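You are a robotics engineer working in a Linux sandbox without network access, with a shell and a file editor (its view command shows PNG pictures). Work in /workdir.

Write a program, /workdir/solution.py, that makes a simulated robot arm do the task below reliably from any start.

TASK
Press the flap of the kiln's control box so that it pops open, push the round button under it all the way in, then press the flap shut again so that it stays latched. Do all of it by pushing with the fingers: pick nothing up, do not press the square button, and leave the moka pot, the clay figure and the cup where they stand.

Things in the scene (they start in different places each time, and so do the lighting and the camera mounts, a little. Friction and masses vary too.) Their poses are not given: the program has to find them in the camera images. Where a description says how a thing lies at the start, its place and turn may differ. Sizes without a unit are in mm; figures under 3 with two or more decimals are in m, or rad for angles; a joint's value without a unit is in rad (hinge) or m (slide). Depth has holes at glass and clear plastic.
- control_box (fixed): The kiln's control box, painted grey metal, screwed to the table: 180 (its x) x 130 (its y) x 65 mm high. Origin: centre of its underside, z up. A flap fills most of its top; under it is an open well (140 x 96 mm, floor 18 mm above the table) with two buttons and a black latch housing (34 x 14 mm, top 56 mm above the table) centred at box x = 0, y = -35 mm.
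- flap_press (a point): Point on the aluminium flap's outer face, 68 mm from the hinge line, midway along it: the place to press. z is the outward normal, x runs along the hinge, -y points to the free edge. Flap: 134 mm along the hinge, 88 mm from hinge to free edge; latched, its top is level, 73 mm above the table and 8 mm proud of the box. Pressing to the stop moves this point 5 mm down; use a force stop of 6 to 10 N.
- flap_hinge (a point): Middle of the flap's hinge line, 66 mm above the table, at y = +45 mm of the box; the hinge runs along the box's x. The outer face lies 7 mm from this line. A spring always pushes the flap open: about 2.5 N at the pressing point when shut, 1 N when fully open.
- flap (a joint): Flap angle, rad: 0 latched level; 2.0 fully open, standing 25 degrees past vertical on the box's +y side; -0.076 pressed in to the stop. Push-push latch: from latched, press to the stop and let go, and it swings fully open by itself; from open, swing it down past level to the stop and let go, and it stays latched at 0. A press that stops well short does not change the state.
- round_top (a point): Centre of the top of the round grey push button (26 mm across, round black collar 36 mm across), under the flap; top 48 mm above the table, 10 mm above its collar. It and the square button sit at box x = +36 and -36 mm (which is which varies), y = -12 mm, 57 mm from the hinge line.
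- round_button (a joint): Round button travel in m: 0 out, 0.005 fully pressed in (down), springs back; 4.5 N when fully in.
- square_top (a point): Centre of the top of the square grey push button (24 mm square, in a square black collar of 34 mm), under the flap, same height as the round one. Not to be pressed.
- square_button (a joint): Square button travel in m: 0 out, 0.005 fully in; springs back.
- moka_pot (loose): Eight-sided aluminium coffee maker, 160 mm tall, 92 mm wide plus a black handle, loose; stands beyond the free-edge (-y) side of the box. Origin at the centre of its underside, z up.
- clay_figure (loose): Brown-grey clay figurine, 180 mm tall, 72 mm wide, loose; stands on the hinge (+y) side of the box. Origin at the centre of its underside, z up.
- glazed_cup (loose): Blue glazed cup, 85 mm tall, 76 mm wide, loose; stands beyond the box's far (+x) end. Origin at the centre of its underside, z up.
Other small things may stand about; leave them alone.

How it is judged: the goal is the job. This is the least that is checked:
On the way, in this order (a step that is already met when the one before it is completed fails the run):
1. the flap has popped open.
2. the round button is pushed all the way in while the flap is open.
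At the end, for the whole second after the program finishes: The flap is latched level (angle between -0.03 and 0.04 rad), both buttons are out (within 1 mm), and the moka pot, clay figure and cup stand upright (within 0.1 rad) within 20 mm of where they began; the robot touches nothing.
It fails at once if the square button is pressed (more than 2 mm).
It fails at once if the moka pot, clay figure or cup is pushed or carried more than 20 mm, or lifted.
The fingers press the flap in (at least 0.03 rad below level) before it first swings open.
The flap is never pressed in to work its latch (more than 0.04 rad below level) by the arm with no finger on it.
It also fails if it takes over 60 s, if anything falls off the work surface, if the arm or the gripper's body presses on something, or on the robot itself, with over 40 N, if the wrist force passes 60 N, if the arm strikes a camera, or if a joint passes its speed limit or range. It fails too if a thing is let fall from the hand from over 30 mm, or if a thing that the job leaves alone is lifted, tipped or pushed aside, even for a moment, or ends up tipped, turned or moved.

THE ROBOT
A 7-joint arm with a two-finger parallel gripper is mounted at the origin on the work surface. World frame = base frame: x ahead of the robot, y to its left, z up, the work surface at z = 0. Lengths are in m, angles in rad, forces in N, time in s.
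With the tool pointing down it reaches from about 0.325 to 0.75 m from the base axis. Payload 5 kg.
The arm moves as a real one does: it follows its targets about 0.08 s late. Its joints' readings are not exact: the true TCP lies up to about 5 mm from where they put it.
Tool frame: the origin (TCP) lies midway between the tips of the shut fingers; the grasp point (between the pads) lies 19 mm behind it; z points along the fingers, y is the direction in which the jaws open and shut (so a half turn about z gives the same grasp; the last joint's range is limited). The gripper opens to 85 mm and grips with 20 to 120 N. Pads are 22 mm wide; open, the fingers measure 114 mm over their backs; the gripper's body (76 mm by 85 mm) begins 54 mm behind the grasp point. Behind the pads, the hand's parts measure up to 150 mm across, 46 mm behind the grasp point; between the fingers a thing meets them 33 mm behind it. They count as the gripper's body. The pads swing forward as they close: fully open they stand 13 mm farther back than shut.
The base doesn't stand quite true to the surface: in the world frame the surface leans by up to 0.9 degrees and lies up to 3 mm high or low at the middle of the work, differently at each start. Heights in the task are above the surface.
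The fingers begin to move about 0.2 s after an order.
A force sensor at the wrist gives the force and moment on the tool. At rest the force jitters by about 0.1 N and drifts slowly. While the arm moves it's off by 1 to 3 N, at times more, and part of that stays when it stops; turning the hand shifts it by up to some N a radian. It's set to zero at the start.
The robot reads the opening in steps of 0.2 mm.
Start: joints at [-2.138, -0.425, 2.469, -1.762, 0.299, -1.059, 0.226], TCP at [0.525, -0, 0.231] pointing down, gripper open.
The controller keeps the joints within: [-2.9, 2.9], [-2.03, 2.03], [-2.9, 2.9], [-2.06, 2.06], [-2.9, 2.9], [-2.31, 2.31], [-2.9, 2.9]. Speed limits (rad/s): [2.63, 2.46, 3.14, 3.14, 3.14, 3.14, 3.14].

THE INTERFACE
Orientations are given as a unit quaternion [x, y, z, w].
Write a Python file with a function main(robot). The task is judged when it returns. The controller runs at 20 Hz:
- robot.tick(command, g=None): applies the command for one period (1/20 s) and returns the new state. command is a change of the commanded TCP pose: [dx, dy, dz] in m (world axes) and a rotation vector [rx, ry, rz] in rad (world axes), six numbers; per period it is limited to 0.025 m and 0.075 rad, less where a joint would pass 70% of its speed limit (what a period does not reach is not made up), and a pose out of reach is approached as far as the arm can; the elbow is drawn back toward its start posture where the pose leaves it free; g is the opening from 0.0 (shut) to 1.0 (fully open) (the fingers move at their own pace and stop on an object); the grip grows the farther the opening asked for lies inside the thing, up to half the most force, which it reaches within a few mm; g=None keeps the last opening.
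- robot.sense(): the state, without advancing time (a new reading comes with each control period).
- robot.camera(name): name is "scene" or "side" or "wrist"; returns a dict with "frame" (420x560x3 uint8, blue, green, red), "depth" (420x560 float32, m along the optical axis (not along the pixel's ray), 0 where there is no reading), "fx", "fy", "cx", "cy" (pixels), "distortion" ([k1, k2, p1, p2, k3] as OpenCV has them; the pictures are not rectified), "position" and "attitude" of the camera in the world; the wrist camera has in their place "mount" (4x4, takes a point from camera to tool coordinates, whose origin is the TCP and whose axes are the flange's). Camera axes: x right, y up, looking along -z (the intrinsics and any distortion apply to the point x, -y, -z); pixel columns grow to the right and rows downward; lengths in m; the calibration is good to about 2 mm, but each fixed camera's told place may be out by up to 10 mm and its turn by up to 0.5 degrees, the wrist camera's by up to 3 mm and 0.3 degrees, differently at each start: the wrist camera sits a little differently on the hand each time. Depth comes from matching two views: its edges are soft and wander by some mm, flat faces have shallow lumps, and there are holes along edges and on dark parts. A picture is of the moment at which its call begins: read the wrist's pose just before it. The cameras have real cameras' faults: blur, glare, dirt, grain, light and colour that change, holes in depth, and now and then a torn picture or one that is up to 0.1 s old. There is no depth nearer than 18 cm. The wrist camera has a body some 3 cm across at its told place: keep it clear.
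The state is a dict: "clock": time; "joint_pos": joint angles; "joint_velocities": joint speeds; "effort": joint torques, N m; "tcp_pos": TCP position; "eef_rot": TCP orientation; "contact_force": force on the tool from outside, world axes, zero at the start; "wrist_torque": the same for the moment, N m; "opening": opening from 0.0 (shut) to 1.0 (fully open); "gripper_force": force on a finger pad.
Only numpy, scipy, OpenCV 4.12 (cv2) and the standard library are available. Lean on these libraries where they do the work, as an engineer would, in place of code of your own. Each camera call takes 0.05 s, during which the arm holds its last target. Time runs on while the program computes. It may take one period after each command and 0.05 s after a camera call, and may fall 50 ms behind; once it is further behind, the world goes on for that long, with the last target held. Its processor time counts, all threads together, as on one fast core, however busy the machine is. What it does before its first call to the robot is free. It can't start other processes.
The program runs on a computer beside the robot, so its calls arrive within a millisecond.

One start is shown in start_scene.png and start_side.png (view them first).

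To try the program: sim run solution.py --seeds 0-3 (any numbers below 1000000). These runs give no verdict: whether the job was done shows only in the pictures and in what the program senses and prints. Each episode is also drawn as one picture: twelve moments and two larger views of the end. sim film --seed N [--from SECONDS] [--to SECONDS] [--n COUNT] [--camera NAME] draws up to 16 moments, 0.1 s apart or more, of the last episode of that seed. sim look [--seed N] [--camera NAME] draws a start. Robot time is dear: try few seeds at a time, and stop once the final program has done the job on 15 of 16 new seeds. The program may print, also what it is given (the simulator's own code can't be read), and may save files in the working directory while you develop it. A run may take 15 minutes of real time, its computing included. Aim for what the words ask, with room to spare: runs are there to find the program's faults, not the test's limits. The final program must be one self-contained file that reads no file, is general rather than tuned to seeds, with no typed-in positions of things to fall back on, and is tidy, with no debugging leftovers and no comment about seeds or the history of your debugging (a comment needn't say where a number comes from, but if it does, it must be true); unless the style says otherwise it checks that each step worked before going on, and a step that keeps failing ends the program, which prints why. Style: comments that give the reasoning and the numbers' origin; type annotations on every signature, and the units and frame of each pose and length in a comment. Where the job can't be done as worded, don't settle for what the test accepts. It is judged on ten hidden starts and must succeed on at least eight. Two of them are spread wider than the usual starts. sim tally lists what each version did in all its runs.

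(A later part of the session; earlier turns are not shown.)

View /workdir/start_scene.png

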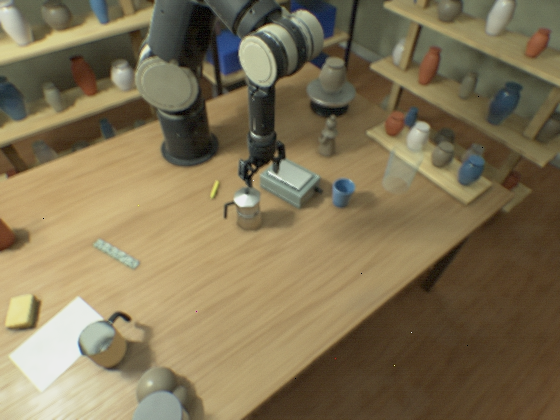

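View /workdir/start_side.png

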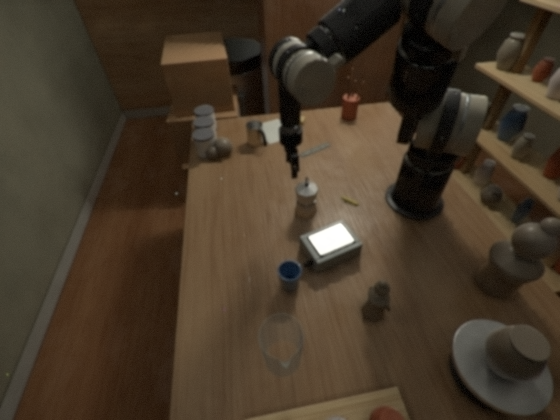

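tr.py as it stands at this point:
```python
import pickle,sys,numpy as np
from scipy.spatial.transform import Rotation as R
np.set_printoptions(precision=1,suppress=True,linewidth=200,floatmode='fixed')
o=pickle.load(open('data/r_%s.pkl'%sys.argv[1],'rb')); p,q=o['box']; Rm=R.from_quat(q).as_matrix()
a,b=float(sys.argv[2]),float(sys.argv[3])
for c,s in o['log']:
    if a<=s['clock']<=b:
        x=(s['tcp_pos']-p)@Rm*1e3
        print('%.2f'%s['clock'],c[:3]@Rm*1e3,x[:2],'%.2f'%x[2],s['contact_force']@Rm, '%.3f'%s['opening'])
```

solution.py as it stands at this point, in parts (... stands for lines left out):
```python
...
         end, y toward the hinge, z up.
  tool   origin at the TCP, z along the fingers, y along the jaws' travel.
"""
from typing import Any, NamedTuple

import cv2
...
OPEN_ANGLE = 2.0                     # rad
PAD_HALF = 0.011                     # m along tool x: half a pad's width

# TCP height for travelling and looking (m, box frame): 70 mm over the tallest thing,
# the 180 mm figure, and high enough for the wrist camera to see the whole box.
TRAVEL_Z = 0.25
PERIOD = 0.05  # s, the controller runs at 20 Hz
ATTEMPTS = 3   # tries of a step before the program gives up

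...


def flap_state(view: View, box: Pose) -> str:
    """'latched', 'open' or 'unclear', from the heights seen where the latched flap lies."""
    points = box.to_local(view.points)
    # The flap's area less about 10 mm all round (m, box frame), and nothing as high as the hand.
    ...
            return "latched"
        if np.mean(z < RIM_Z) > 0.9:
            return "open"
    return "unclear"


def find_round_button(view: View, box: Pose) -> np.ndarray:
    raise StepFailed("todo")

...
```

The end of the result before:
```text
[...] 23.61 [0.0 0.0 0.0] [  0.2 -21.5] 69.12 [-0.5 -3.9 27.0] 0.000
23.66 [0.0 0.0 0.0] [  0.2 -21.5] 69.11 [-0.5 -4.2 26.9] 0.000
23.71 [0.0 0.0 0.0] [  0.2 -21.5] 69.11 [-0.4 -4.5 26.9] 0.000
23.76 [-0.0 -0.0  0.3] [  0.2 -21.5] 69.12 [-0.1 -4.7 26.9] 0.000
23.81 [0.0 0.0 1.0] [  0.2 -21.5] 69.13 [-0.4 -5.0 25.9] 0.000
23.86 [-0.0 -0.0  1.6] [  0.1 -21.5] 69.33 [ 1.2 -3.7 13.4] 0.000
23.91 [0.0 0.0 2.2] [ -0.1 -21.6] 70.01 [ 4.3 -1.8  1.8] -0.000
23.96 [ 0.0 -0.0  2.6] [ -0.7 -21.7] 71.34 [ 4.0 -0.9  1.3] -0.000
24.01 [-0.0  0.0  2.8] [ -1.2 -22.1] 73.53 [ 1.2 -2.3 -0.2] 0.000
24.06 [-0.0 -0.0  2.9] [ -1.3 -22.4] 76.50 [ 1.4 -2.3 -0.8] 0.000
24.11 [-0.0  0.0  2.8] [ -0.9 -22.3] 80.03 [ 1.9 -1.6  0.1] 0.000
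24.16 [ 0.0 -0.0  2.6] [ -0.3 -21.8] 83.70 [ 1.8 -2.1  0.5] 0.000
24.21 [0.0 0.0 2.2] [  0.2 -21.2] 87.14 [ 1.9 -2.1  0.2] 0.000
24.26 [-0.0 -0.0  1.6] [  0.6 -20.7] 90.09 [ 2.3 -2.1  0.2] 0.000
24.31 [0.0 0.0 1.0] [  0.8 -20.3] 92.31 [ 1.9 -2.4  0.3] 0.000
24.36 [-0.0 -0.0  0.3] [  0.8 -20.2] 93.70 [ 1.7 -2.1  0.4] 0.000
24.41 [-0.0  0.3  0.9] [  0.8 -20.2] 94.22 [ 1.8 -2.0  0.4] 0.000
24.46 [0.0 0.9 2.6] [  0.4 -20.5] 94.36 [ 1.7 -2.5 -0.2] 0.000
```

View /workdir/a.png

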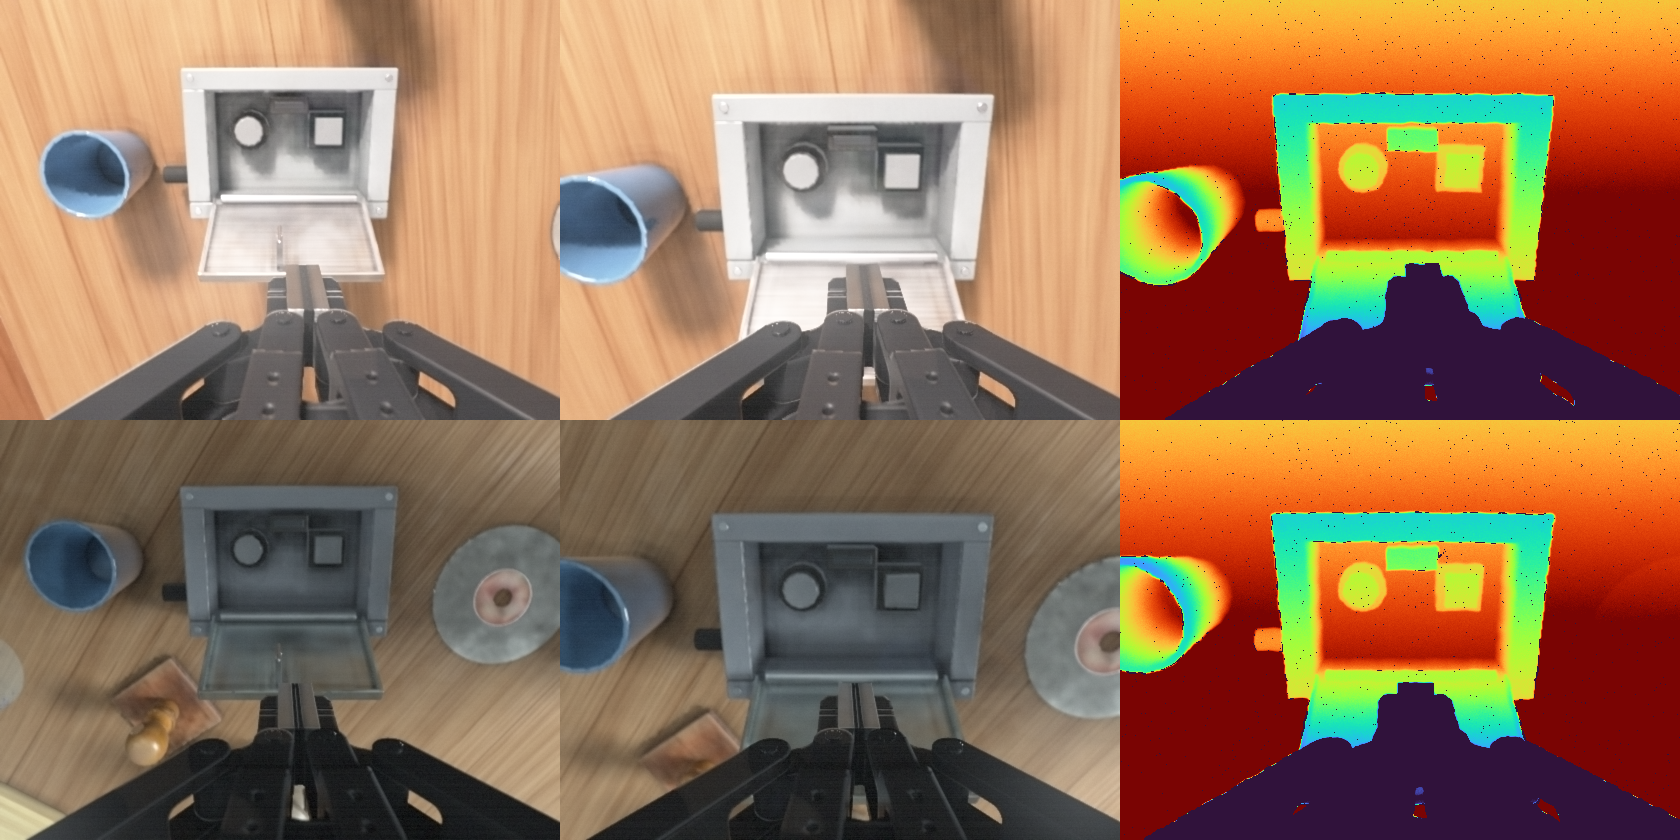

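```bash
cd /workdir; python3 - <<'E'
s=open('solution.py').read()
s=s[:s.index('def find_round_button')]
s=s.replace("from typing import Any, NamedTuple","from typing import Any, Callable, NamedTuple, TypeVar")
s=s.replace('''# TCP height for travelling and looking (m, box frame): 70 mm over the tallest thing,
# the 180 mm figure, and high enough for the wrist camera to see the whole box.
TRAVEL_Z = 0.25
''','''# TCP heights (m, box frame). The first is 70 mm over the tallest thing, the 180 mm figure,
# and lets the wrist camera see the whole box. The second, used only over the box, is 26 mm
# over the highest point of the flap's swing.
TRAVEL_Z = 0.25
CLEAR_Z = 0.18
# Pushes start this far (m) over a face: the TCP's 5 mm error plus the camera's 3 mm.
STANDOFF = 0.008

''')
s=s.replace('''gives up

''','''gives up

Result = TypeVar("Result")

''',1)
s+='''def match_shapes(patch: np.ndarray, cell: float, round_half: float, square_half: float
                 ) -> tuple[float, np.ndarray]:
    """Compare a bright disc and a bright square (half sizes in m) on a plan view of cell m.

    Returns how much better the disc correlates, and its place (m, x and y from the middle).
    """
    # The window ends just past the square's corners, so that little else falls in it.
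    count = round((square_half * np.sqrt(2) + 0.0005) / cell)
    x, y = np.mgrid[-count:count + 1, -count:count + 1] * cell
    window = (np.hypot(x, y) <= count * cell).astype(np.float32)
    best = []
    for shape in (np.hypot(x, y) <= round_half, np.maximum(abs(x), abs(y)) <= square_half):
        scores = cv2.matchTemplate(patch, shape.astype(np.float32), cv2.TM_CCOEFF_NORMED, mask=window)
        scores[~(np.abs(scores) <= 1)] = 0  # undefined where the patch is blank
        _, score, _, place = cv2.minMaxLoc(scores)
        best.append((score, (np.array(place) - (len(scores) - 1) / 2) * cell))
    (disc_score, disc_place), (square_score, _) = best
    return disc_score - square_score, disc_place


def find_round_button(view: View, box: Pose) -> np.ndarray:
    """The round button's x and y (m, box frame), from a wrist picture of the open well.

    Two separate cues are weighed: the grey top against its black collar in the picture,
    and the collar's outline against the well's floor in the depth.
    """
    points = box.to_local(view.points)
    # From halfway up the 20 mm collar to just under the box's rim (m, box frame).
    raised = points[(points[:, 2] > COLLAR_Z - 0.01) & (points[:, 2] < RIM_Z - 0.005), :2]
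    # Each patch is some 6 mm wider than its window, for the error in the box's place.
    span = np.arange(-47, 48) * 0.0005
    grid = np.stack(np.meshgrid(span, span, [0.0]), axis=-1)[:, :, 0]
    centres = np.array([[BUTTON_X, BUTTON_Y], [-BUTTON_X, BUTTON_Y]])
    roundness = []
    for centre in centres:
        top = view.brightness(box.to_world(grid + [*centre, BUTTON_Z]))
        collar = occupancy(raised - centre, 0.031, 0.001)
        collar = cv2.morphologyEx(collar, cv2.MORPH_CLOSE, np.ones((3, 3), np.uint8)).astype(np.float32)
        a=match_shapes(top, 0.0005, ROUND_HALF, SQUARE_HALF); b=match_shapes(collar, 0.001, ROUND_COLLAR_HALF, SQUARE_COLLAR_HALF)
        print('button', centre, round(a[0],3), a[1], round(b[0],3), b[1])#DEV
        roundness.append([a[0], b[0]])
    votes = np.subtract(*roundness)  # one per cue, positive if the +x button is the rounder
    choice = np.sign(votes.sum())
    # Pressing the wrong one cannot be undone: ask for a clear lead, and no cue against it.
    if abs(votes.sum()) < 0.1 or (votes * choice).min() < -0.02:
        raise StepFailed("the round button cannot be told from the square one")
    return centres[0 if choice > 0 else 1]


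# ---------------------------------------------------------------------------- moving

class Arm:
    """Moves the TCP with the fingers shut, and keeps count of the commanded pose (world)."""

    ACCELERATION = 0.45  # m/s^2; in trials, about twice this left the arm swinging by 3 mm
    TURN_RATE = 1.2      # rad/s, 80% of the controller's limit
    BUMP_FORCE = 15.0    # N; over any intended push, well under the 40 N allowed

    def __init__(self, robot: Any) -> None:
        self.robot = robot
        self.state = robot.sense()
        self.target = tool_pose(self.state)
        self.force_zero = np.zeros(3)  # N, world

    def force(self) -> np.ndarray:
        """The force on the tool (N, world) since it was last zeroed."""
        return self.state["contact_force"] - self.force_zero

    def step(self, pose: Pose, guarded: bool = False) -> None:
        """Command a tool pose (world) for one period; if guarded, fail on a bump."""
        turn = (pose.rot * self.target.rot.inv()).as_rotvec()
        self.state = self.robot.tick([*(pose.pos - self.target.pos), *turn], 0.0)
        self.target = pose
        if guarded and np.linalg.norm(self.force()) > self.BUMP_FORCE:
            raise StepFailed("the hand met something on its way")

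    def hold(self, seconds: float) -> np.ndarray:
        """Stand still; returns the mean force meanwhile (N, world)."""
        forces = []
        for _ in range(round(seconds / PERIOD)):
            self.step(self.target)
            forces.append(self.force())
        return np.mean(forces, axis=0)

    def glide(self, goal: Pose, guarded: bool = True) -> None:
        """Go straight to a tool pose (world), easing in and out."""
        start = self.target
        shift = goal.pos - start.pos
        turn = (goal.rot * start.rot.inv()).as_rotvec()
        # The times at which a cosine ramp just reaches the acceleration and the turn rate.
        seconds = max(np.pi * np.sqrt(np.linalg.norm(shift) / (2 * self.ACCELERATION)),
                      np.pi / 2 * np.linalg.norm(turn) / self.TURN_RATE, PERIOD)
        for share in ease(seconds):
            rot = Rotation.from_rotvec(share * turn) * start.rot
            self.step(Pose(start.pos + share * shift, rot), guarded)

    def settle(self) -> bool:
        """Wait up to 1.5 s for the tool to stay within 1 mm and 0.01 rad of its target for 0.2 s."""
        calm = 0
        for _ in range(round(1.5 / PERIOD)):
            self.step(self.target)
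            here = tool_pose(self.state)
            near = (np.linalg.norm(here.pos - self.target.pos) < 0.001
                    and (here.rot.inv() * self.target.rot).magnitude() < 0.01)
            calm = calm + 1 if near else 0
            if calm >= round(0.2 / PERIOD):
                return True
        return False

    def move(self, goal: Pose) -> None:
        """Go through free air to a tool pose (world), come to rest there and zero the force."""
        for _ in range(ATTEMPTS):
            self.glide(goal)
            if self.settle():
                # Moving and turning leave the force off by some N.
                self.force_zero = self.force_zero + self.hold(0.15)
                return
            print('resync', self.state['tcp_pos'] - goal.pos)#DEV
            # The controller drops what a period does not reach, so count anew from here.
            self.target = tool_pose(self.state)
        raise StepFailed(f"the arm cannot reach {np.round(goal.pos, 3)}")


def ease(seconds: float) -> np.ndarray:
    """The share of a motion done after each period, along a cosine ramp."""
    count = int(np.ceil(seconds / PERIOD))
    return (1 - np.cos(np.pi * np.arange(1, count + 1) / count)) / 2


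def hand_at(box: Pose, point: ArrayLike) -> Pose:
    """The tool pose (world) with the TCP at point (m, box frame).

    The jaws lie along the hinge, so the hand's wide parts (150 mm) point neither at the open
    flap nor at the figure or the moka pot. The camera, on tool +x, is on the free-edge side,
    from where the open flap hides nothing.
    """
    tool_in_box = Rotation.from_matrix([[0, -1, 0], [-1, 0, 0], [0, 0, -1]])
    return Pose(box.to_world(point), box.rot * tool_in_box)


def tip_height(arm: Arm, box: Pose) -> float:
    """The measured height of the TCP (m, box frame)."""
    return box.to_local(arm.state["tcp_pos"])[2]


def rise(arm: Arm, box: Pose, z: float) -> None:
    """Lift the TCP straight up to at least height z (m, box frame)."""
    x, y, now = box.to_local(arm.target.pos)
    # Unguarded, as this is also the way out of a bump.
    arm.glide(Pose(box.to_world([x, y, max(z, now)]), arm.target.rot), guarded=False)


def sink(arm: Arm, box: Pose, z: float, speed: float, force: float) -> bool:
    """Lower the TCP toward height z (m, box frame) at speed (m/s); True if force (N) ends it."""
    up = box.rot.apply([0, 0, 1])
    while box.to_local(arm.target.pos)[2] > z:
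        arm.step(Pose(arm.target.pos - up * speed * PERIOD, arm.target.rot))
        if arm.force()[2] > force:
            return True
    return False


def touch(arm: Arm, box: Pose, z: float) -> float:
    """Feel for a face expected at height z; returns the TCP's height on it (m, box frame)."""
    # 1 N is ten times the sensor's jitter and less than the flap's or the button's spring.
    # Motion alone can give as much, so a touch counts only if it lasts at rest.
    while sink(arm, box, z - STANDOFF, 0.006, 1.0):
        height = tip_height(arm, box)
        if arm.hold(0.15)[2] > 0.8:
            return height
    raise StepFailed("the fingers felt nothing where the face should be")


def push_to_stop(arm: Arm, box: Pose, z: float) -> float:
    """Push a sprung part to its stop, expected at TCP height z; returns the height reached.

    Heights are in m, box frame. On a stop the arm was measured to be some 40 N/mm stiff, and
    it runs on for about 0.1 s, so the last mm is crept at 0.7 mm/s, which adds about 3 N.
    """
    if not sink(arm, box, z + 0.001, 0.006, 8.0):
        # The stop shows as a rise over the spring's 3 to 4.5 N, whatever the sensor's offset.
        spring = arm.hold(0.15)[2]
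        if not sink(arm, box, z - 0.004, 0.0007, min(spring + 2.5, 9.0)):
            raise StepFailed("no stop was felt")
    f=arm.hold(0.3)
    height = tip_height(arm, box)
    print('stop t=%.1f exp %.2f got %.2f'%(arm.state['clock'],z*1e3,height*1e3), f.round(1))#DEV
    if height > z + STROKE / 2:
        raise StepFailed("the push was blocked short of the stop")
    return height


def closing_point(angle: float) -> np.ndarray:
    """Where the TCP is (m, box frame) when the fingers hold the flap at angle (rad)."""
    if angle > np.pi / 2:
        # The leaning flap's free edge rests on the side of the pads, about half their length
        # above the tips. The tips rise a little faster than the edge does, so that friction
        # helps the flap along; a level push would tend to wedge it.
        radius = FLAP_LENGTH
        overlap = np.interp(angle, [np.pi / 2, BEHIND_ANGLE], [EDGE_OVERLAP, EDGE_OVERLAP + 0.005])
    else:
        # The tips' leading edge rests on the face, and slides out a little on the way down,
        # so that the TCP ends on the pressing point.
        radius = np.interp(angle, [0, np.pi / 2], [PRESS_RADIUS + PAD_HALF, FLAP_LENGTH - EDGE_OVERLAP])
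        overlap = 0.0
    return np.array([0.0,
                     HINGE_Y - radius * np.cos(angle) + FACE_OFFSET * np.sin(angle) + PAD_HALF,
                     HINGE_Z + radius * np.sin(angle) + FACE_OFFSET * np.cos(angle) - overlap])


# ---------------------------------------------------------------------------- the job

def persist(name: str, step: Callable[[int], Result]) -> Result:
    """Run step(attempt number) until it works, ATTEMPTS times at most."""
    for attempt in range(ATTEMPTS):
        try:
            return step(attempt)
        except StepFailed as error:
            reason = f"{name}: {error}"
            print(f"Try {attempt + 1} failed at {reason}")
    raise StepFailed(reason)


def locate_box(arm: Arm, attempt: int) -> Pose:
    """The box frame in the world: found with all cameras, then measured from above."""
    if attempt:
        # 80 mm higher the hand hides other places, and its camera sees more.
        arm.move(Pose(arm.target.pos + [0, 0, 0.08], arm.target.rot))
    box = search_box([View(arm.robot, name) for name in ("scene", "side", "wrist")])
    for look in range(4):
        # 33 mm toward the hinge puts the box in the middle of what the fingers leave in view.
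        arm.move(hand_at(box, [LOOK_SHIFTS[attempt], 0.033, TRAVEL_Z]))
        previous, box = box, refine_box(View(arm.robot, "wrist"), box)
        # Two looks must agree (2 mm, 0.02 rad), as a single picture may be torn or stale.
        if (look and np.linalg.norm(box.pos - previous.pos) < 0.002
                and (box.rot.inv() * previous.rot).magnitude() < 0.02):
            return box
    raise StepFailed("the wrist pictures disagree on the box's place")


def inspect(arm: Arm, box: Pose, judge: Callable[[View, Pose], Result]) -> Result:
    """Look down on the box from close by, from other places too if judge cannot tell."""
    def look(attempt: int) -> Result:
        # At this height, 10 mm toward the hinge keeps the whole well clear of the fingers.
        arm.move(hand_at(box, [LOOK_SHIFTS[attempt], 0.01, CLEAR_Z]))
        return judge(View(arm.robot, "wrist"), box)

    return persist("looking at the box", look)


def open_flap(arm: Arm, box: Pose) -> float:
    """Press the latched flap and let it pop; returns the TCP's height at its stop (m, box frame)."""
    arm.move(hand_at(box, [0, HINGE_Y - PRESS_RADIUS, FLAP_Z + STANDOFF]))
    # The flap tilts away under the tips, which then bear on their edge nearer the hinge.
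    stroke = STROKE * (PRESS_RADIUS - PAD_HALF) / PRESS_RADIUS
    try:
        return push_to_stop(arm, box, touch(arm, box, FLAP_Z) - stroke)
    finally:
        # The flap follows the tips up; leave past its free edge (by 6 mm) to set it free.
        rise(arm, box, FLAP_Z + 0.02)
        arm.glide(hand_at(box, [0, HINGE_Y - FLAP_LENGTH - PAD_HALF - 0.006, CLEAR_Z]))


def push_button(arm: Arm, box: Pose, place: np.ndarray) -> None:
    """Push the button at place (m, box frame x and y) to its stop, and let go."""
    arm.glide(hand_at(box, [*place, CLEAR_Z]))
    try:
        arm.move(hand_at(box, [*place, BUTTON_Z + STANDOFF]))
        push_to_stop(arm, box, touch(arm, box, BUTTON_Z) - STROKE)
    finally:
        rise(arm, box, CLEAR_Z)


def shut_flap(arm: Arm, box: Pose, stop_z: float) -> float:
    """Swing the open flap down from behind and press it to its stop.

    The stop is expected at TCP height stop_z; returns the height found (m, box frame).
    """
    behind = closing_point(BEHIND_ANGLE)
    arm.glide(hand_at(box, [*behind[:2], CLEAR_Z]))
    try:
        arm.move(hand_at(box, behind))
        # 3 s keeps the tips near 0.1 m/s at most. The swing ends level, 4 mm short of the stop.
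        for share in ease(3.0):
            arm.step(hand_at(box, closing_point((1 - share) * BEHIND_ANGLE)), guarded=True)
        return push_to_stop(arm, box, stop_z)
    finally:
        rise(arm, box, CLEAR_Z)


def work_latch(arm: Arm, box: Pose, wanted: str, stop_z: float) -> float:
    """Bring the flap to the wanted state, 'open' or 'latched'.

    Every full press toggles the latch, so the camera alone decides whether to press again.
    Takes and returns the best known TCP height at the flap's stop (m, box frame).
    """
    for attempt in range(ATTEMPTS):
        reason = "the latch did not switch"
        try:
            stop_z = open_flap(arm, box) if wanted == "open" else shut_flap(arm, box, stop_z)
        except StepFailed as error:
            reason = str(error)
            print('soft', reason)#DEV
        if inspect(arm, box, flap_state) == wanted:
            return stop_z
        print(f"Try {attempt + 1} did not leave the flap {wanted}: {reason}")
    raise StepFailed(f"the flap is not {wanted}: {reason}")


def main(robot: Any) -> None:
    """Do the job, or stop and print why not."""
    cv2.setNumThreads(1)  # processor time is counted over all threads
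    arm = Arm(robot)
    try:
        box = persist("finding the box", lambda attempt: locate_box(arm, attempt))
        robot.box = box#DEV
        stop_z = work_latch(arm, box, "open", FLAP_Z - STROKE)
        place = inspect(arm, box, find_round_button)
        persist("pushing the round button", lambda _: push_button(arm, box, place))
        work_latch(arm, box, "latched", stop_z)
    except StepFailed as error:
        print(f"Stopped: {error}")
        return
    print("Done: flap opened, round button pushed to its stop, flap latched.")
'''
s=s.replace('''STANDOFF = 0.008
''','''STANDOFF = 0.008
# Shutting starts at this flap angle (rad), which leaves 14 mm between fingers and open flap.
BEHIND_ANGLE = OPEN_ANGLE + 0.2
EDGE_OVERLAP = 0.017  # m that the tips reach below the free edge of the upright flap
# A repeated look is moved along box x by this (m), to get away from glare or dirt on the lens.
LOOK_SHIFTS = (0.0, -0.03, 0.03)
''')
s=s.replace('''    return "unclear"
''','''    raise StepFailed("the flap is seen neither latched nor open")
''').replace("""'latched', 'open' or 'unclear', from""","""'latched' or 'open', from""")
open('solution.py','w').write(s)
E
cat solution.py wrap.txt > dev.py; sim run dev.py --seeds 2-5
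```

```text
seed 2: ran (32.82 s, 0.17 s of it while the program computed)
  peaks (forces smoothed over 0.04 s; joint_speed as a share of its limit): {'wrist_N': 8.67, 'joint_speed': 0.3}
  printed:
    search 1.2933236360549927
    refine [ 0.0058 -0.0021  0.018  -0.0004] 1.0
    refine [ 0.0004  0.0009  0.0039 -0.0004] 1.0
    stop t=10.2 exp 70.36 got 70.07 [-1.8 -3.1  7.2]
    state 11384 [0.0172 0.019  0.0489]
    button [ 0.036 -0.012] 0.156 [-0.0005 -0.001 ] 0.134 [0.0005 0.0005]
    button [-0.036 -0.012] -0.098 [ 0.    -0.001] -0.188 [-0.0005 -0.0005]
    stop t=20.1 exp 44.22 got 44.31 [-0.2 -2.5  7.9]
    stop t=29.2 exp 70.07 got 70.15 [-1.2  0.5  6.4]
    state 16694 [0.0721 0.0732 0.0743]
    Done: flap opened, round button pushed to its stop, flap latched.
    rec 1142609
seed 3: ran (33.76 s, 0.16 s of it while the program computed)
  peaks (forces smoothed over 0.04 s; joint_speed as a share of its limit): {'wrist_N': 8.94, 'joint_speed': 0.3}
  printed:
    search 1.3598359823226929
    refine [ 0.0092  0.0005 -0.0836 -0.0002] 1.0
    refine [-0.0001  0.0009  0.0031 -0.0003] 1.0
    stop t=11.2 exp 68.92 got 68.68 [-2.4 -3.5  7. ]
    state 11351 [0.0173 0.019  0.0491]
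    button [ 0.036 -0.012] 0.146 [-0.0005 -0.001 ] 0.142 [-0.0005 -0.0005]
    button [-0.036 -0.012] -0.105 [ 0.     -0.0005] -0.169 [-0.0015 -0.0005]
    stop t=20.8 exp 42.79 got 42.92 [-1.9 -1.4  8.1]
    stop t=30.2 exp 68.68 got 68.76 [-3.4 -1.1  6.7]
    state 16733 [0.0722 0.0733 0.0744]
    Done: flap opened, round button pushed to its stop, flap latched.
    rec 1131037
seed 4: ran (31.15 s, 0.15 s of it while the program computed)
  peaks (forces smoothed over 0.04 s; joint_speed as a share of its limit): {'wrist_N': 10.31, 'joint_speed': 0.3}
  printed:
    search 1.3419891595840454
    refine [ 0.006   0.0038 -0.007  -0.0005] 1.0
    refine [-0.0001  0.0008 -0.002  -0.0003] 1.0
    stop t=10.7 exp 72.77 got 72.30 [-3.1 -2.2  7.5]
    state 11366 [0.0174 0.0191 0.0492]
    button [ 0.036 -0.012] 0.153 [ 0.0005 -0.001 ] 0.12 [0.0005 0.0005]
    button [-0.036 -0.012] -0.102 [ 0.0005 -0.0005] -0.187 [-0.0005  0.0005]
    stop t=19.6 exp 46.48 got 46.65 [0.3 0.9 8.8]
    stop t=27.7 exp 72.30 got 72.42 [1.3 0.9 6.4]
    state 16676 [0.0723 0.0734 0.0745]
    Done: flap opened, round button pushed to its stop, flap latched.
    rec 1151576
seed 5: ran (32.78 s, 0.18 s of it while the program computed)
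  peaks (forces smoothed over 0.04 s; joint_speed as a share of its limit): {'wrist_N': 8.07, 'joint_speed': 0.32}
  printed:
    search 1.399368166923523
    refine [ 0.0025  0.0045 -0.035  -0.0005] 1.0
    refine [-0.0001  0.0004 -0.0002 -0.0006] 1.0
    stop t=10.9 exp 70.72 got 70.24 [-2.6 -3.5  6.1]
    state 11236 [0.0172 0.0189 0.0489]
    button [ 0.036 -0.012] -0.103 [-0.0005 -0.0005] -0.171 [-0.0005  0.0005]
    button [-0.036 -0.012] 0.141 [ 0.    -0.001] 0.102 [-0.0005  0.0005]
    stop t=20.2 exp 44.88 got 45.01 [-2.6  0.7  7.8]
    stop t=29.2 exp 70.24 got 70.31 [-2.6  0.   5.8]
    state 16664 [0.0719 0.073  0.0741]
    Done: flap opened, round button pushed to its stop, flap latched.
    rec 1135688
seed 2 drawn, picture: /workdir/pics/film_9_2.png
seed 3 drawn, picture: /workdir/pics/film_9_3.png
seed 4 drawn, picture: /workdir/pics/film_9_4.png
seed 5 drawn, picture: /workdir/pics/film_9_5.png
4 run
```

View /workdir/pics/film_9_5.png

```bash
cd /workdir; python3 tr.py 1151576 6 13 | awk 'NR%2==0'; echo; python3 tr.py 1151576 16 28.3 | awk 'NR%2==0'; sim film --seed 5 --from 10.5 --to 29.5 --n 16 --camera wrist;  sim film --seed 5 --from 10.8 --to 13.8 --n 16 --camera scene
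```

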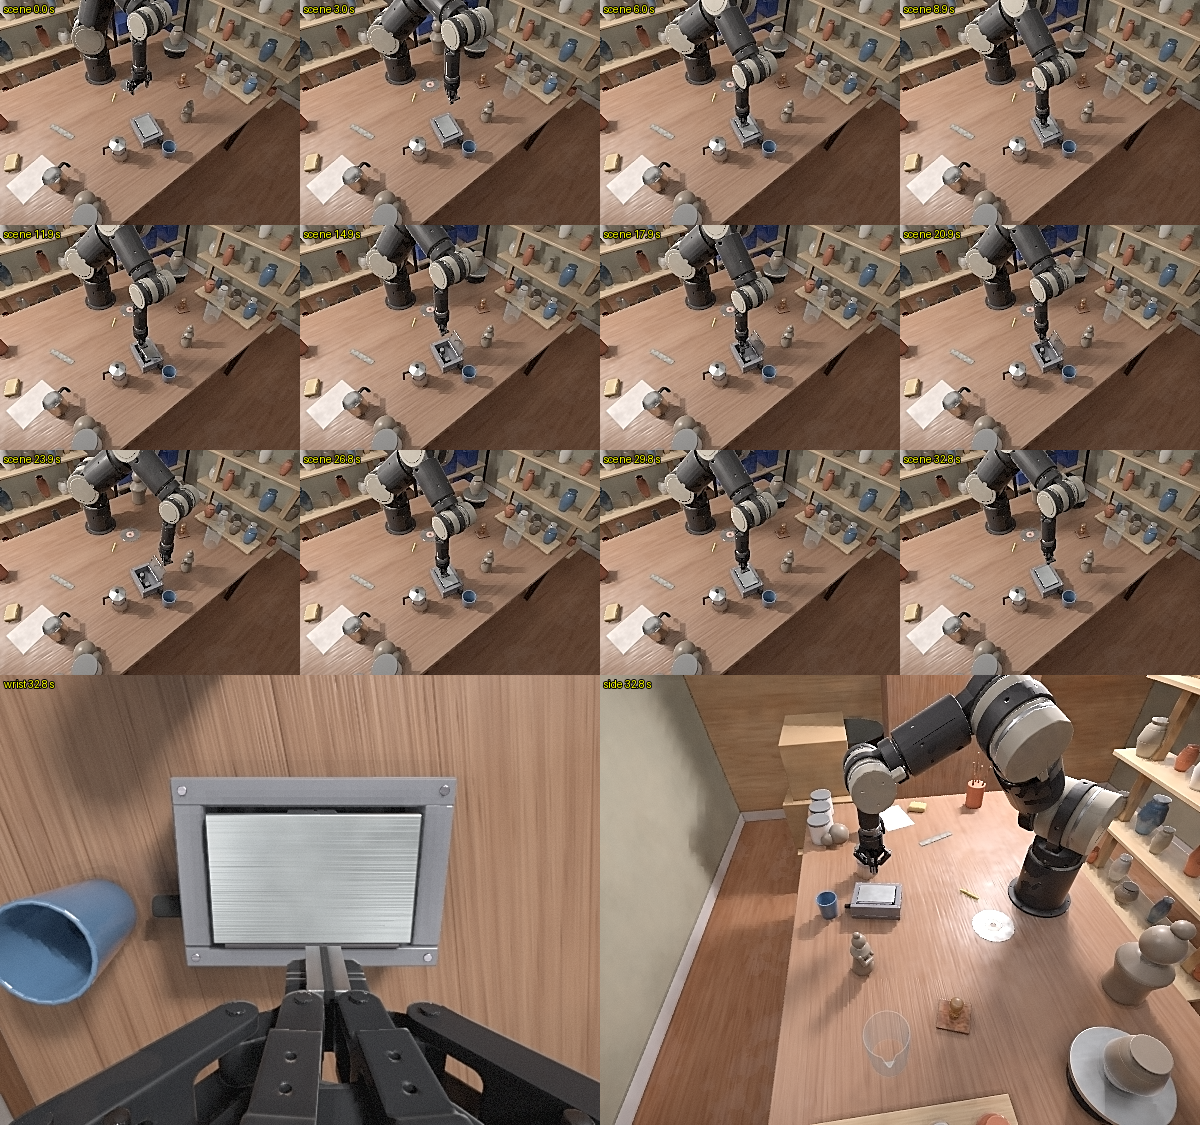

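```text
6.05 [0.0 0.0 0.0] [  0.3 -23.3] 81.15 [ 0.2  1.9 -0.2] 0.000
6.15 [0.0 0.0 0.0] [  0.5 -22.2] 81.96 [ 0.1  1.9 -0.3] 0.000
6.25 [0.0 0.0 0.0] [  0.5 -21.8] 82.07 [0.1 1.5 0.0] 0.000
6.35 [0.0 0.0 0.0] [  0.3 -21.7] 81.81 [-0.0  1.3  0.0] 0.000
6.45 [0.0 0.0 0.0] [  0.1 -21.8] 81.53 [ 0.2  1.6 -0.0] 0.000
6.55 [0.0 0.0 0.0] [  0.0 -22.1] 81.29 [ 0.2  1.5 -0.0] 0.000
6.65 [0.0 0.0 0.0] [  0.1 -22.5] 81.14 [0.1 1.6 0.2] 0.000
6.75 [0.0 0.0 0.0] [  0.1 -22.8] 81.00 [ 0.1  1.7 -0.1] 0.000
6.85 [0.0 0.0 0.0] [  0.1 -23.1] 80.88 [0.1 1.8 0.1] 0.000
6.95 [-0.0 -0.0 -0.3] [  0.1 -23.0] 80.74 [0.3 1.8 0.2] 0.000
7.05 [-0.0 -0.0 -0.3] [  0.2 -22.8] 80.35 [0.0 1.8 0.2] 0.000
7.15 [-0.0 -0.0 -0.3] [  0.2 -22.7] 79.93 [0.3 1.6 0.2] 0.000
7.25 [-0.0 -0.0 -0.3] [  0.3 -22.7] 79.41 [0.1 1.8 0.1] 0.000
7.35 [-0.0 -0.0 -0.3] [  0.2 -22.8] 78.69 [0.2 1.8 0.1] 0.000
7.45 [-0.0 -0.0 -0.3] [  0.2 -22.9] 77.93 [-0.1  1.6 -0.0] 0.000
7.55 [-0.0 -0.0 -0.3] [  0.2 -22.9] 77.26 [0.0 1.7 0.0] 0.000
7.65 [0.0 0.0 0.0] [  0.2 -22.9] 76.70 [-0.2  1.8  2.1] 0.000
7.75 [0.0 0.0 0.0] [  0.2 -23.0] 76.49 [-0.2  2.7  1.8] 0.000
7.85 [-0.0 -0.0 -0.3] [  0.2 -23.0] 76.34 [-0.4  1.4  2.3] 0.000
7.95 [-0.0 -0.0 -0.3] [  0.2 -23.0] 75.94 [-0.4 -0.1  2.4] 0.000
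8.05 [-0.0 -0.0 -0.3] [  0.2 -23.0] 75.40 [-0.3 -0.6  2.5] 0.000
8.15 [-0.0 -0.0 -0.3] [  0.2 -23.1] 74.70 [-0.7 -1.0  3.2] 0.000
8.25 [-0.0 -0.0 -0.3] [  0.2 -23.1] 74.00 [-0.4 -1.2  3.3] 0.000
8.35 [0.0 0.0 0.0] [  0.1 -23.2] 73.48 [-0.2 -1.1  2.9] 0.000
8.45 [-0.0 -0.0 -0.0] [  0.1 -23.2] 73.37 [-0.2 -0.5  3.0] 0.000
8.55 [-0.0 -0.0 -0.0] [  0.1 -23.1] 73.30 [-0.1 -1.5  3.0] 0.000
8.65 [-0.0 -0.0 -0.0] [  0.1 -23.1] 73.27 [ 0.2 -1.8  3.0] 0.000
8.75 [-0.0 -0.0 -0.0] [  0.1 -23.0] 73.30 [-0.1 -1.1  2.4] 0.000
8.85 [-0.0 -0.0 -0.0] [  0.2 -22.9] 73.33 [-0.3 -1.2  2.5] -0.000
8.95 [-0.0 -0.0 -0.0] [  0.1 -22.9] 73.29 [-0.3 -1.3  3.0] 0.000
9.05 [-0.0 -0.0 -0.0] [  0.2 -22.9] 73.22 [-0.8 -1.2  3.2] 0.000
9.15 [-0.0 -0.0 -0.0] [  0.2 -22.9] 73.14 [-0.5 -1.0  3.0] 0.000
9.25 [-0.0 -0.0 -0.0] [  0.2 -22.9] 73.06 [-0.5 -1.2  3.2] 0.000
9.35 [-0.0 -0.0 -0.0] [  0.2 -22.9] 72.99 [-0.8 -1.3  3.3] 0.000
9.45 [-0.0 -0.0 -0.0] [  0.2 -22.9] 72.93 [-0.5 -1.3  3.1] 0.000
9.55 [-0.0 -0.0 -0.0] [  0.2 -22.9] 72.87 [-0.4 -1.2  3.2] 0.000
9.65 [-0.0 -0.0 -0.0] [  0.2 -22.9] 72.80 [-0.6 -1.3  3.2] 0.000
9.75 [-0.0 -0.0 -0.0] [  0.2 -22.9] 72.72 [-0.7 -1.1  3.3] 0.000
9.85 [-0.0 -0.0 -0.0] [  0.2 -22.9] 72.66 [-0.6 -1.5  3.0] 0.000
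9.95 [-0.0 -0.0 -0.0] [  0.2 -22.9] 72.59 [-0.5 -1.5  2.9] 0.000
10.05 [-0.0 -0.0 -0.0] [  0.2 -22.9] 72.51 [-1.0 -1.4  3.2] 0.000
10.15 [-0.0 -0.0 -0.0] [  0.2 -22.9] 72.44 [-0.9 -1.4  3.0] 0.000
10.25 [-0.0 -0.0 -0.0] [  0.2 -22.9] 72.38 [-1.0 -1.3  4.3] 0.000
10.35 [-0.0 -0.0 -0.0] [  0.2 -22.9] 72.33 [-1.2 -1.3  5.5] 0.000
10.45 [0.0 0.0 0.0] [  0.2 -22.9] 72.29 [-1.8 -1.6  7.4] 0.000
10.55 [0.0 0.0 0.0] [  0.2 -22.9] 72.29 [-1.7 -1.4  8.0] 0.000
10.65 [0.0 0.0 0.0] [  0.2 -22.9] 72.30 [-1.8 -1.6  7.3] 0.000
10.75 [0.0 0.0 0.5] [  0.2 -22.9] 72.31 [-1.8 -1.1  6.5] 0.000
10.85 [-0.0 -0.0  2.3] [  0.2 -23.0] 72.98 [-0.4  4.0  1.4] 0.000
10.95 [0.0 0.0 3.2] [ -0.4 -24.2] 76.97 [0.5 3.2 1.0] 0.000
11.05 [0.0 0.0 2.9] [ -0.1 -24.3] 84.25 [-1.1  2.4  1.0] 0.000
11.15 [0.0 0.0 1.5] [  0.5 -22.4] 91.44 [-0.5  1.3  1.5] 0.000
11.25 [-0.0 -0.2  0.5] [  0.8 -20.9] 95.05 [-0.5  0.9  1.9] 0.000
11.35 [-0.0 -1.0  2.4] [  0.3 -21.8] 95.41 [0.3 3.5 0.3] -0.000
11.45 [ 0.0 -1.7  4.1] [ -0.2 -26.0] 98.08 [ 0.1  3.9 -0.1] 0.000
11.55 [ 0.0 -2.3  5.4] [ -0.1 -31.1] 105.91 [-0.1  2.6 -0.2] 0.000
11.65 [ 0.0 -2.6  6.2] [  0.2 -35.2] 118.13 [ 0.3  2.1 -0.4] 0.000
11.75 [ 0.0 -2.8  6.5] [  0.5 -39.1] 132.26 [ 0.1  2.4 -0.3] 0.000
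11.85 [ 0.0 -2.6  6.2] [  0.1 -44.4] 145.78 [-0.0  1.1  0.4] 0.000
11.95 [ 0.0 -2.3  5.4] [  0.2 -49.5] 157.97 [-0.1  1.4  0.9] 0.000
12.05 [ 0.0 -1.7  4.1] [  0.3 -53.9] 168.06 [0.1 1.1 0.3] 0.000
12.15 [-0.0 -1.0  2.4] [  0.3 -57.2] 175.49 [-0.1  1.3  0.4] 0.000
12.25 [-0.0 -0.2  0.5] [  0.3 -59.0] 179.73 [0.0 2.1 0.0] 0.000
12.35 [0.0 1.6 0.0] [  0.3 -59.4] 180.56 [0.2 1.7 0.2] 0.000
12.45 [-0.0  3.5 -0.0] [  0.5 -57.6] 180.19 [ 0.0  1.0 -0.2] 0.000
12.55 [ 0.0  5.0 -0.0] [  0.6 -50.7] 179.88 [ 0.4  1.1 -0.3] 0.000
12.65 [-0.0  5.9 -0.0] [  0.4 -39.4] 179.77 [0.4 2.0 0.1] 0.000
12.75 [0.0 6.1 0.0] [  0.1 -26.4] 179.84 [-0.8  1.4  0.4] 0.000
12.85 [0.0 5.5 0.0] [ -0.0 -13.8] 179.86 [-0.3  1.8  0.0] 0.000
12.95 [ 0.0  4.3 -0.0] [-0.1 -3.0] 179.75 [-0.0  1.6 -0.0] 0.000

16.05 [0.0 0.0 0.0] [ 36.2 -12.0] 56.14 [-0.3  1.4 -0.2] 0.000
16.15 [0.0 0.0 0.0] [ 36.6 -11.3] 57.17 [-0.2  1.5  0.5] 0.000
16.25 [0.0 0.0 0.0] [ 36.7 -11.1] 57.38 [-0.4  1.4 -0.0] 0.000
16.35 [-0.0 -0.0 -0.3] [ 36.5 -10.9] 56.97 [-0.2  1.3 -0.1] 0.000
16.45 [-0.0 -0.0 -0.3] [ 36.2 -10.9] 55.94 [-0.1  1.8  0.1] 0.000
16.55 [-0.0 -0.0 -0.3] [ 36.0 -11.3] 54.80 [ 0.1  1.4 -0.0] 0.000
16.65 [-0.0 -0.0 -0.3] [ 36.0 -11.7] 53.96 [ 0.2  1.8 -0.1] 0.000
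16.75 [-0.0 -0.0 -0.3] [ 36.1 -11.9] 53.41 [0.0 1.5 0.1] 0.000
16.85 [-0.0 -0.0 -0.3] [ 36.2 -11.9] 52.96 [0.1 1.6 0.1] 0.000
16.95 [-0.0 -0.0 -0.3] [ 36.2 -11.8] 52.42 [-0.1  1.7  0.3] 0.000
17.05 [-0.0 -0.0 -0.3] [ 36.2 -11.8] 51.79 [0.2 1.9 0.3] 0.000
17.15 [0.0 0.0 0.0] [ 36.2 -11.9] 51.16 [-0.2  2.5  1.7] 0.000
17.25 [0.0 0.0 0.0] [ 36.2 -11.9] 50.86 [0.8 3.0 2.0] 0.000
17.35 [-0.0 -0.0 -0.3] [ 36.2 -11.9] 50.81 [-0.3  1.4  2.2] 0.000
17.45 [-0.0 -0.0 -0.3] [ 36.2 -11.8] 50.43 [-0.2  1.2  2.1] 0.000
17.55 [-0.0 -0.0 -0.3] [ 36.2 -11.9] 49.77 [-0.2  2.3  2.4] 0.000
17.65 [-0.0 -0.0 -0.3] [ 36.2 -11.9] 49.03 [-0.1  3.2  3.0] 0.000
17.75 [-0.0 -0.0 -0.3] [ 36.2 -11.9] 48.36 [-0.1  3.5  3.5] 0.000
17.85 [-0.0 -0.0 -0.3] [ 36.2 -11.9] 47.80 [-1.0  3.9  3.9] 0.000
17.95 [0.0 0.0 0.0] [ 36.2 -11.9] 47.36 [-0.6  4.6  4.1] 0.000
18.05 [-0.0 -0.0 -0.0] [ 36.2 -11.9] 47.29 [-0.7  5.0  4.2] 0.000
18.15 [-0.0 -0.0 -0.0] [ 36.2 -11.9] 47.27 [-0.7  4.0  4.2] 0.000
18.25 [-0.0 -0.0 -0.0] [ 36.2 -11.9] 47.22 [-0.7  3.4  4.0] 0.000
18.35 [-0.0 -0.0 -0.0] [ 36.2 -11.9] 47.15 [-0.1  3.5  3.9] 0.000
18.45 [-0.0 -0.0 -0.0] [ 36.2 -11.9] 47.09 [-0.1  3.0  4.1] 0.000
18.55 [-0.0 -0.0 -0.0] [ 36.2 -11.9] 47.03 [0.7 2.5 4.2] 0.000
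18.65 [-0.0 -0.0 -0.0] [ 36.2 -11.9] 46.98 [0.6 2.5 4.4] 0.000
18.75 [-0.0 -0.0 -0.0] [ 36.2 -11.9] 46.93 [0.5 2.1 4.3] 0.000
18.85 [-0.0 -0.0 -0.0] [ 36.2 -11.9] 46.89 [0.3 2.1 4.3] 0.000
18.95 [-0.0 -0.0 -0.0] [ 36.2 -11.9] 46.84 [0.5 2.2 4.4] 0.000
19.05 [-0.0 -0.0 -0.0] [ 36.2 -11.9] 46.78 [0.7 2.0 4.4] 0.000
19.15 [-0.0 -0.0 -0.0] [ 36.2 -11.9] 46.74 [0.3 2.0 4.8] 0.000
19.25 [-0.0 -0.0 -0.0] [ 36.2 -11.9] 46.70 [-0.1  2.1  6.8] 0.000
19.35 [0.0 0.0 0.0] [ 36.2 -11.9] 46.69 [-0.3  2.4  8.2] 0.000
19.45 [0.0 0.0 0.0] [ 36.2 -11.9] 46.66 [-0.6  2.4  9.2] 0.000
19.55 [0.0 0.0 0.0] [ 36.2 -11.9] 46.65 [-0.6  2.7 10.1] 0.000
19.65 [-0.0  0.0  1.6] [ 36.2 -11.9] 46.71 [-2.0  3.6  6.9] 0.000
19.75 [-0.0 -0.0  3.6] [ 35.8 -12.5] 48.56 [1.5 4.6 2.3] 0.000
19.85 [0.0 0.0 5.3] [ 35.2 -14.2] 55.54 [-0.1  0.9 -0.9] 0.000
19.95 [-0.0 -0.0  6.8] [ 35.3 -14.3] 67.41 [ 0.1  1.4 -1.0] 0.000
20.05 [-0.0 -0.0  7.8] [ 35.8 -12.6] 82.72 [0.8 1.8 0.1] 0.000
20.15 [-0.0 -0.0  8.3] [ 36.2 -11.4] 99.47 [0.1 2.3 0.5] 0.000
20.25 [-0.0 -0.0  8.3] [ 36.3 -11.2] 116.52 [0.1 1.9 0.5] 0.000
20.35 [-0.0 -0.0  7.8] [ 36.4 -11.0] 133.31 [-0.3  1.6  0.6] 0.000
20.45 [-0.0 -0.0  6.8] [ 36.5 -10.8] 149.00 [0.1 1.6 0.6] 0.000
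20.55 [0.0 0.0 5.3] [ 36.5 -10.6] 162.63 [0.3 1.2 0.3] 0.000
20.65 [-0.0 -0.0  3.6] [ 36.6 -10.5] 172.89 [-0.2  1.8  0.6] 0.000
20.75 [-0.0  0.0  1.6] [ 36.5 -10.8] 178.83 [-0.0  1.6  0.3] 0.000
20.85 [-0.2  0.5  0.0] [ 36.3 -11.4] 180.59 [0.0 1.4 0.3] 0.000
20.95 [-0.8  2.6 -0.0] [ 35.9 -11.2] 180.00 [-0.3  1.3 -0.0] 0.000
21.05 [-1.3  4.6 -0.0] [34.3 -7.0] 179.32 [ 0.2  0.9 -0.4] 0.000
21.15 [-1.8  6.2  0.0] [31.8  2.9] 179.46 [0.0 1.0 0.7] 0.000
21.25 [-2.1  7.4  0.0] [27.9 17.0] 179.94 [-0.6  1.5  0.5] 0.000
21.35 [-2.3  8.0 -0.0] [23.3 33.1] 180.31 [0.2 1.9 0.0] 0.000
21.45 [-2.3  8.2  0.0] [18.5 49.7] 180.33 [0.2 1.8 0.1] 0.000
21.55 [-2.2  7.8 -0.0] [13.7 65.9] 180.11 [-0.5  1.7  0.1] 0.000
21.65 [-2.0  6.8  0.0] [ 9.3 81.0] 179.89 [0.2 2.2 0.2] 0.000
21.75 [-1.6  5.4 -0.0] [ 5.8 93.9] 179.84 [-0.8  1.8 -0.2] 0.000
21.85 [-1.0  3.6  0.0] [  3.0 104.0] 179.88 [-0.7  1.8 -0.1] 0.000
21.95 [-0.5  1.6 -0.0] [  1.0 110.8] 179.79 [-0.6  1.9  0.5] 0.000
22.05 [ 0.0  0.0 -0.5] [  0.0 113.6] 179.76 [-0.0  2.4  0.4] 0.000
22.15 [-0.0  0.0 -2.5] [  0.1 114.1] 179.17 [0.1 1.9 0.4] 0.000
22.25 [ 0.0  0.0 -4.3] [  0.7 114.7] 175.05 [-0.0  2.4  0.3] 0.000
22.35 [ 0.0  0.0 -5.4] [  0.5 114.4] 166.08 [ 0.6  2.0 -0.1] 0.000
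22.45 [ 0.0  0.0 -6.0] [  0.3 113.7] 153.79 [-0.3  2.5 -0.5] 0.000
22.55 [-0.0 -0.0 -5.8] [  0.0 112.9] 140.49 [ 0.2  1.8 -0.1] 0.000
22.65 [-0.0 -0.0 -4.9] [ -0.1 112.5] 128.36 [-0.2  1.8 -0.1] 0.000
22.75 [ 0.0  0.0 -3.4] [ -0.1 112.4] 118.85 [-0.7  1.6  0.2] 0.000
22.85 [-0.0 -0.0 -1.6] [ -0.0 112.5] 112.71 [-0.4  1.3 -0.5] 0.000
22.95 [0.0 0.0 0.0] [  0.0 112.7] 110.40 [ 0.1  1.8 -0.5] 0.000
23.05 [0.0 0.0 0.0] [  0.2 113.2] 110.94 [-0.2  1.8  0.3] 0.000
23.15 [0.0 0.0 0.0] [  0.3 114.0] 111.88 [-0.0  1.5  0.3] 0.000
23.25 [0.0 0.0 0.0] [  0.2 114.4] 112.10 [-0.2  1.5  0.3] 0.000
23.35 [-0.0 -0.3  0.3] [  0.1 114.4] 111.96 [-0.0  1.8  0.2] 0.000
23.45 [ 0.0 -0.7  0.7] [  0.0 113.5] 111.83 [0.0 1.6 0.2] 0.000
23.55 [-0.0 -1.1  1.0] [ -0.1 111.9] 112.36 [-0.0  2.1 -0.3] 0.000
23.65 [ 0.0 -1.6  1.3] [ -0.3 109.3] 114.46 [-0.2  1.6 -0.4] 0.000
23.75 [-0.0 -2.0  1.5] [  0.1 105.9] 117.79 [-0.1  1.9  0.0] 0.000
23.85 [ 0.0 -2.5  1.7] [  0.2 101.8] 121.40 [0.4 1.9 0.3] 0.000
23.95 [-0.0 -3.0  1.7] [ 0.2 96.7] 124.87 [ 0.5  2.5 -1.2] 0.000
24.05 [ 0.0 -3.4  1.6] [ 0.2 90.7] 128.20 [ 0.8  3.5 -0.9] 0.000
24.15 [-0.0 -3.9  1.5] [ 0.2 83.6] 131.36 [ 0.5  3.2 -1.1] 0.000
24.25 [-0.0 -4.3  1.2] [ 0.1 75.6] 134.26 [ 1.0  3.3 -1.5] 0.000
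24.35 [ 0.0 -4.2  0.7] [-0.2 66.8] 136.63 [ 0.7  2.9 -1.7] 0.000
24.45 [ 0.0 -3.9  0.3] [-0.0 58.6] 138.19 [-0.2  3.6 -2.1] 0.000
24.55 [-0.0 -4.1 -0.2] [ 0.2 51.0] 138.59 [ 0.0  4.0 -1.6] 0.000
24.65 [-0.0 -4.2 -0.7] [ 0.2 42.8] 137.79 [ 0.3  4.7 -1.4] 0.000
24.75 [-0.0 -4.1 -1.2] [ 0.4 34.0] 136.28 [ 0.2  4.5 -1.4] 0.000
24.85 [-0.0 -4.0 -1.7] [ 0.6 25.6] 133.89 [ 0.1  4.3 -0.2] 0.000
24.95 [-0.0 -3.7 -2.1] [ 0.7 17.9] 130.56 [ 0.7  3.9 -0.6] 0.000
25.05 [ 0.0 -3.4 -2.4] [ 0.6 10.8] 126.51 [ 0.9  4.1 -0.9] -0.000
25.15 [ 0.0 -3.0 -2.7] [0.5 4.2] 121.62 [0.5 4.6 0.5] -0.000
25.25 [ 0.0 -2.6 -2.9] [ 0.5 -1.8] 115.92 [0.5 4.8 0.3] -0.000
25.35 [-0.0 -2.2 -3.0] [ 0.3 -7.1] 109.78 [1.1 4.8 0.6] -0.000
25.45 [ 0.0 -1.8 -2.9] [  0.2 -11.5] 103.64 [0.0 4.7 0.6] -0.000
25.55 [ 0.0 -1.4 -2.8] [  0.1 -14.9] 97.77 [0.4 3.8 1.1] -0.000
25.65 [ 0.0 -1.0 -2.6] [  0.1 -17.6] 92.30 [0.3 3.9 1.1] -0.000
25.75 [-0.0 -0.7 -2.3] [  0.1 -19.5] 87.29 [-0.4  3.6  1.5] -0.000
25.85 [ 0.0 -0.5 -1.9] [  0.1 -20.9] 82.86 [0.2 3.6 1.6] -0.000
25.95 [ 0.0 -0.3 -1.5] [  0.1 -21.8] 79.14 [0.0 3.5 2.0] -0.000
26.05 [-0.0 -0.2 -1.1] [  0.1 -22.4] 76.28 [-0.5  4.3  2.7] -0.000
26.15 [-0.0 -0.1 -0.6] [  0.1 -22.7] 74.31 [-0.4  4.6  2.8] -0.000
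26.25 [-0.0 -0.0 -0.1] [  0.1 -22.9] 73.28 [-0.5  4.3  2.3] -0.000
26.35 [0.0 0.0 0.0] [  0.1 -22.8] 73.07 [0.1 2.8 2.4] -0.000
26.45 [-0.0 -0.0 -0.0] [  0.0 -22.8] 73.06 [1.3 0.9 2.4] -0.000
26.55 [-0.0 -0.0 -0.0] [  0.1 -22.8] 73.12 [0.1 2.3 2.2] -0.000
26.65 [-0.0 -0.0 -0.0] [  0.1 -22.9] 73.14 [-0.5  3.9  2.2] -0.000
26.75 [-0.0 -0.0 -0.0] [  0.2 -23.1] 73.05 [-0.6  4.0  2.5] -0.000
26.85 [-0.0 -0.0 -0.0] [  0.1 -23.2] 72.88 [-0.5  4.2  2.5] -0.000
26.95 [-0.0 -0.0 -0.0] [  0.1 -23.2] 72.74 [-0.0  3.5  2.7] -0.000
27.05 [-0.0 -0.0 -0.0] [  0.1 -23.1] 72.65 [0.2 3.0 2.7] -0.000
27.15 [-0.0 -0.0 -0.0] [  0.1 -23.1] 72.60 [0.4 2.9 2.9] -0.000
27.25 [-0.0 -0.0 -0.0] [  0.1 -23.1] 72.55 [0.8 2.9 3.5] -0.000
27.35 [-0.0 -0.0 -0.0] [  0.1 -23.1] 72.49 [0.9 2.8 4.8] -0.000
27.45 [0.0 0.0 0.0] [  0.1 -23.1] 72.42 [0.9 2.5 6.0] -0.000
27.55 [0.0 0.0 0.0] [  0.1 -23.1] 72.41 [0.9 3.1 7.1] -0.000
27.65 [0.0 0.0 0.0] [  0.1 -23.1] 72.41 [0.5 2.8 6.5] -0.000
27.75 [-0.0 -0.0  0.5] [  0.1 -23.1] 72.42 [0.0 2.8 6.0] -0.000
27.85 [-0.0 -0.0  2.7] [ -0.1 -23.4] 73.09 [1.9 2.6 1.6] -0.000
27.95 [0.0 0.0 4.6] [ -0.8 -24.7] 77.70 [ 0.1  1.6 -0.4] 0.000
28.05 [-0.0 -0.0  6.2] [ -0.6 -24.8] 87.63 [-0.3  1.8 -1.2] 0.000
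28.15 [-0.0 -0.0  7.2] [  0.1 -23.4] 101.62 [-0.0  2.4 -0.8] 0.000
28.25 [0.0 0.0 7.7] [  0.4 -22.2] 117.33 [-0.2  1.7 -0.0] 0.000
picture: /workdir/pics/part_0_5.png
picture: /workdir/pics/part_1_5.png
```

View /workdir/pics/part_0_5.png

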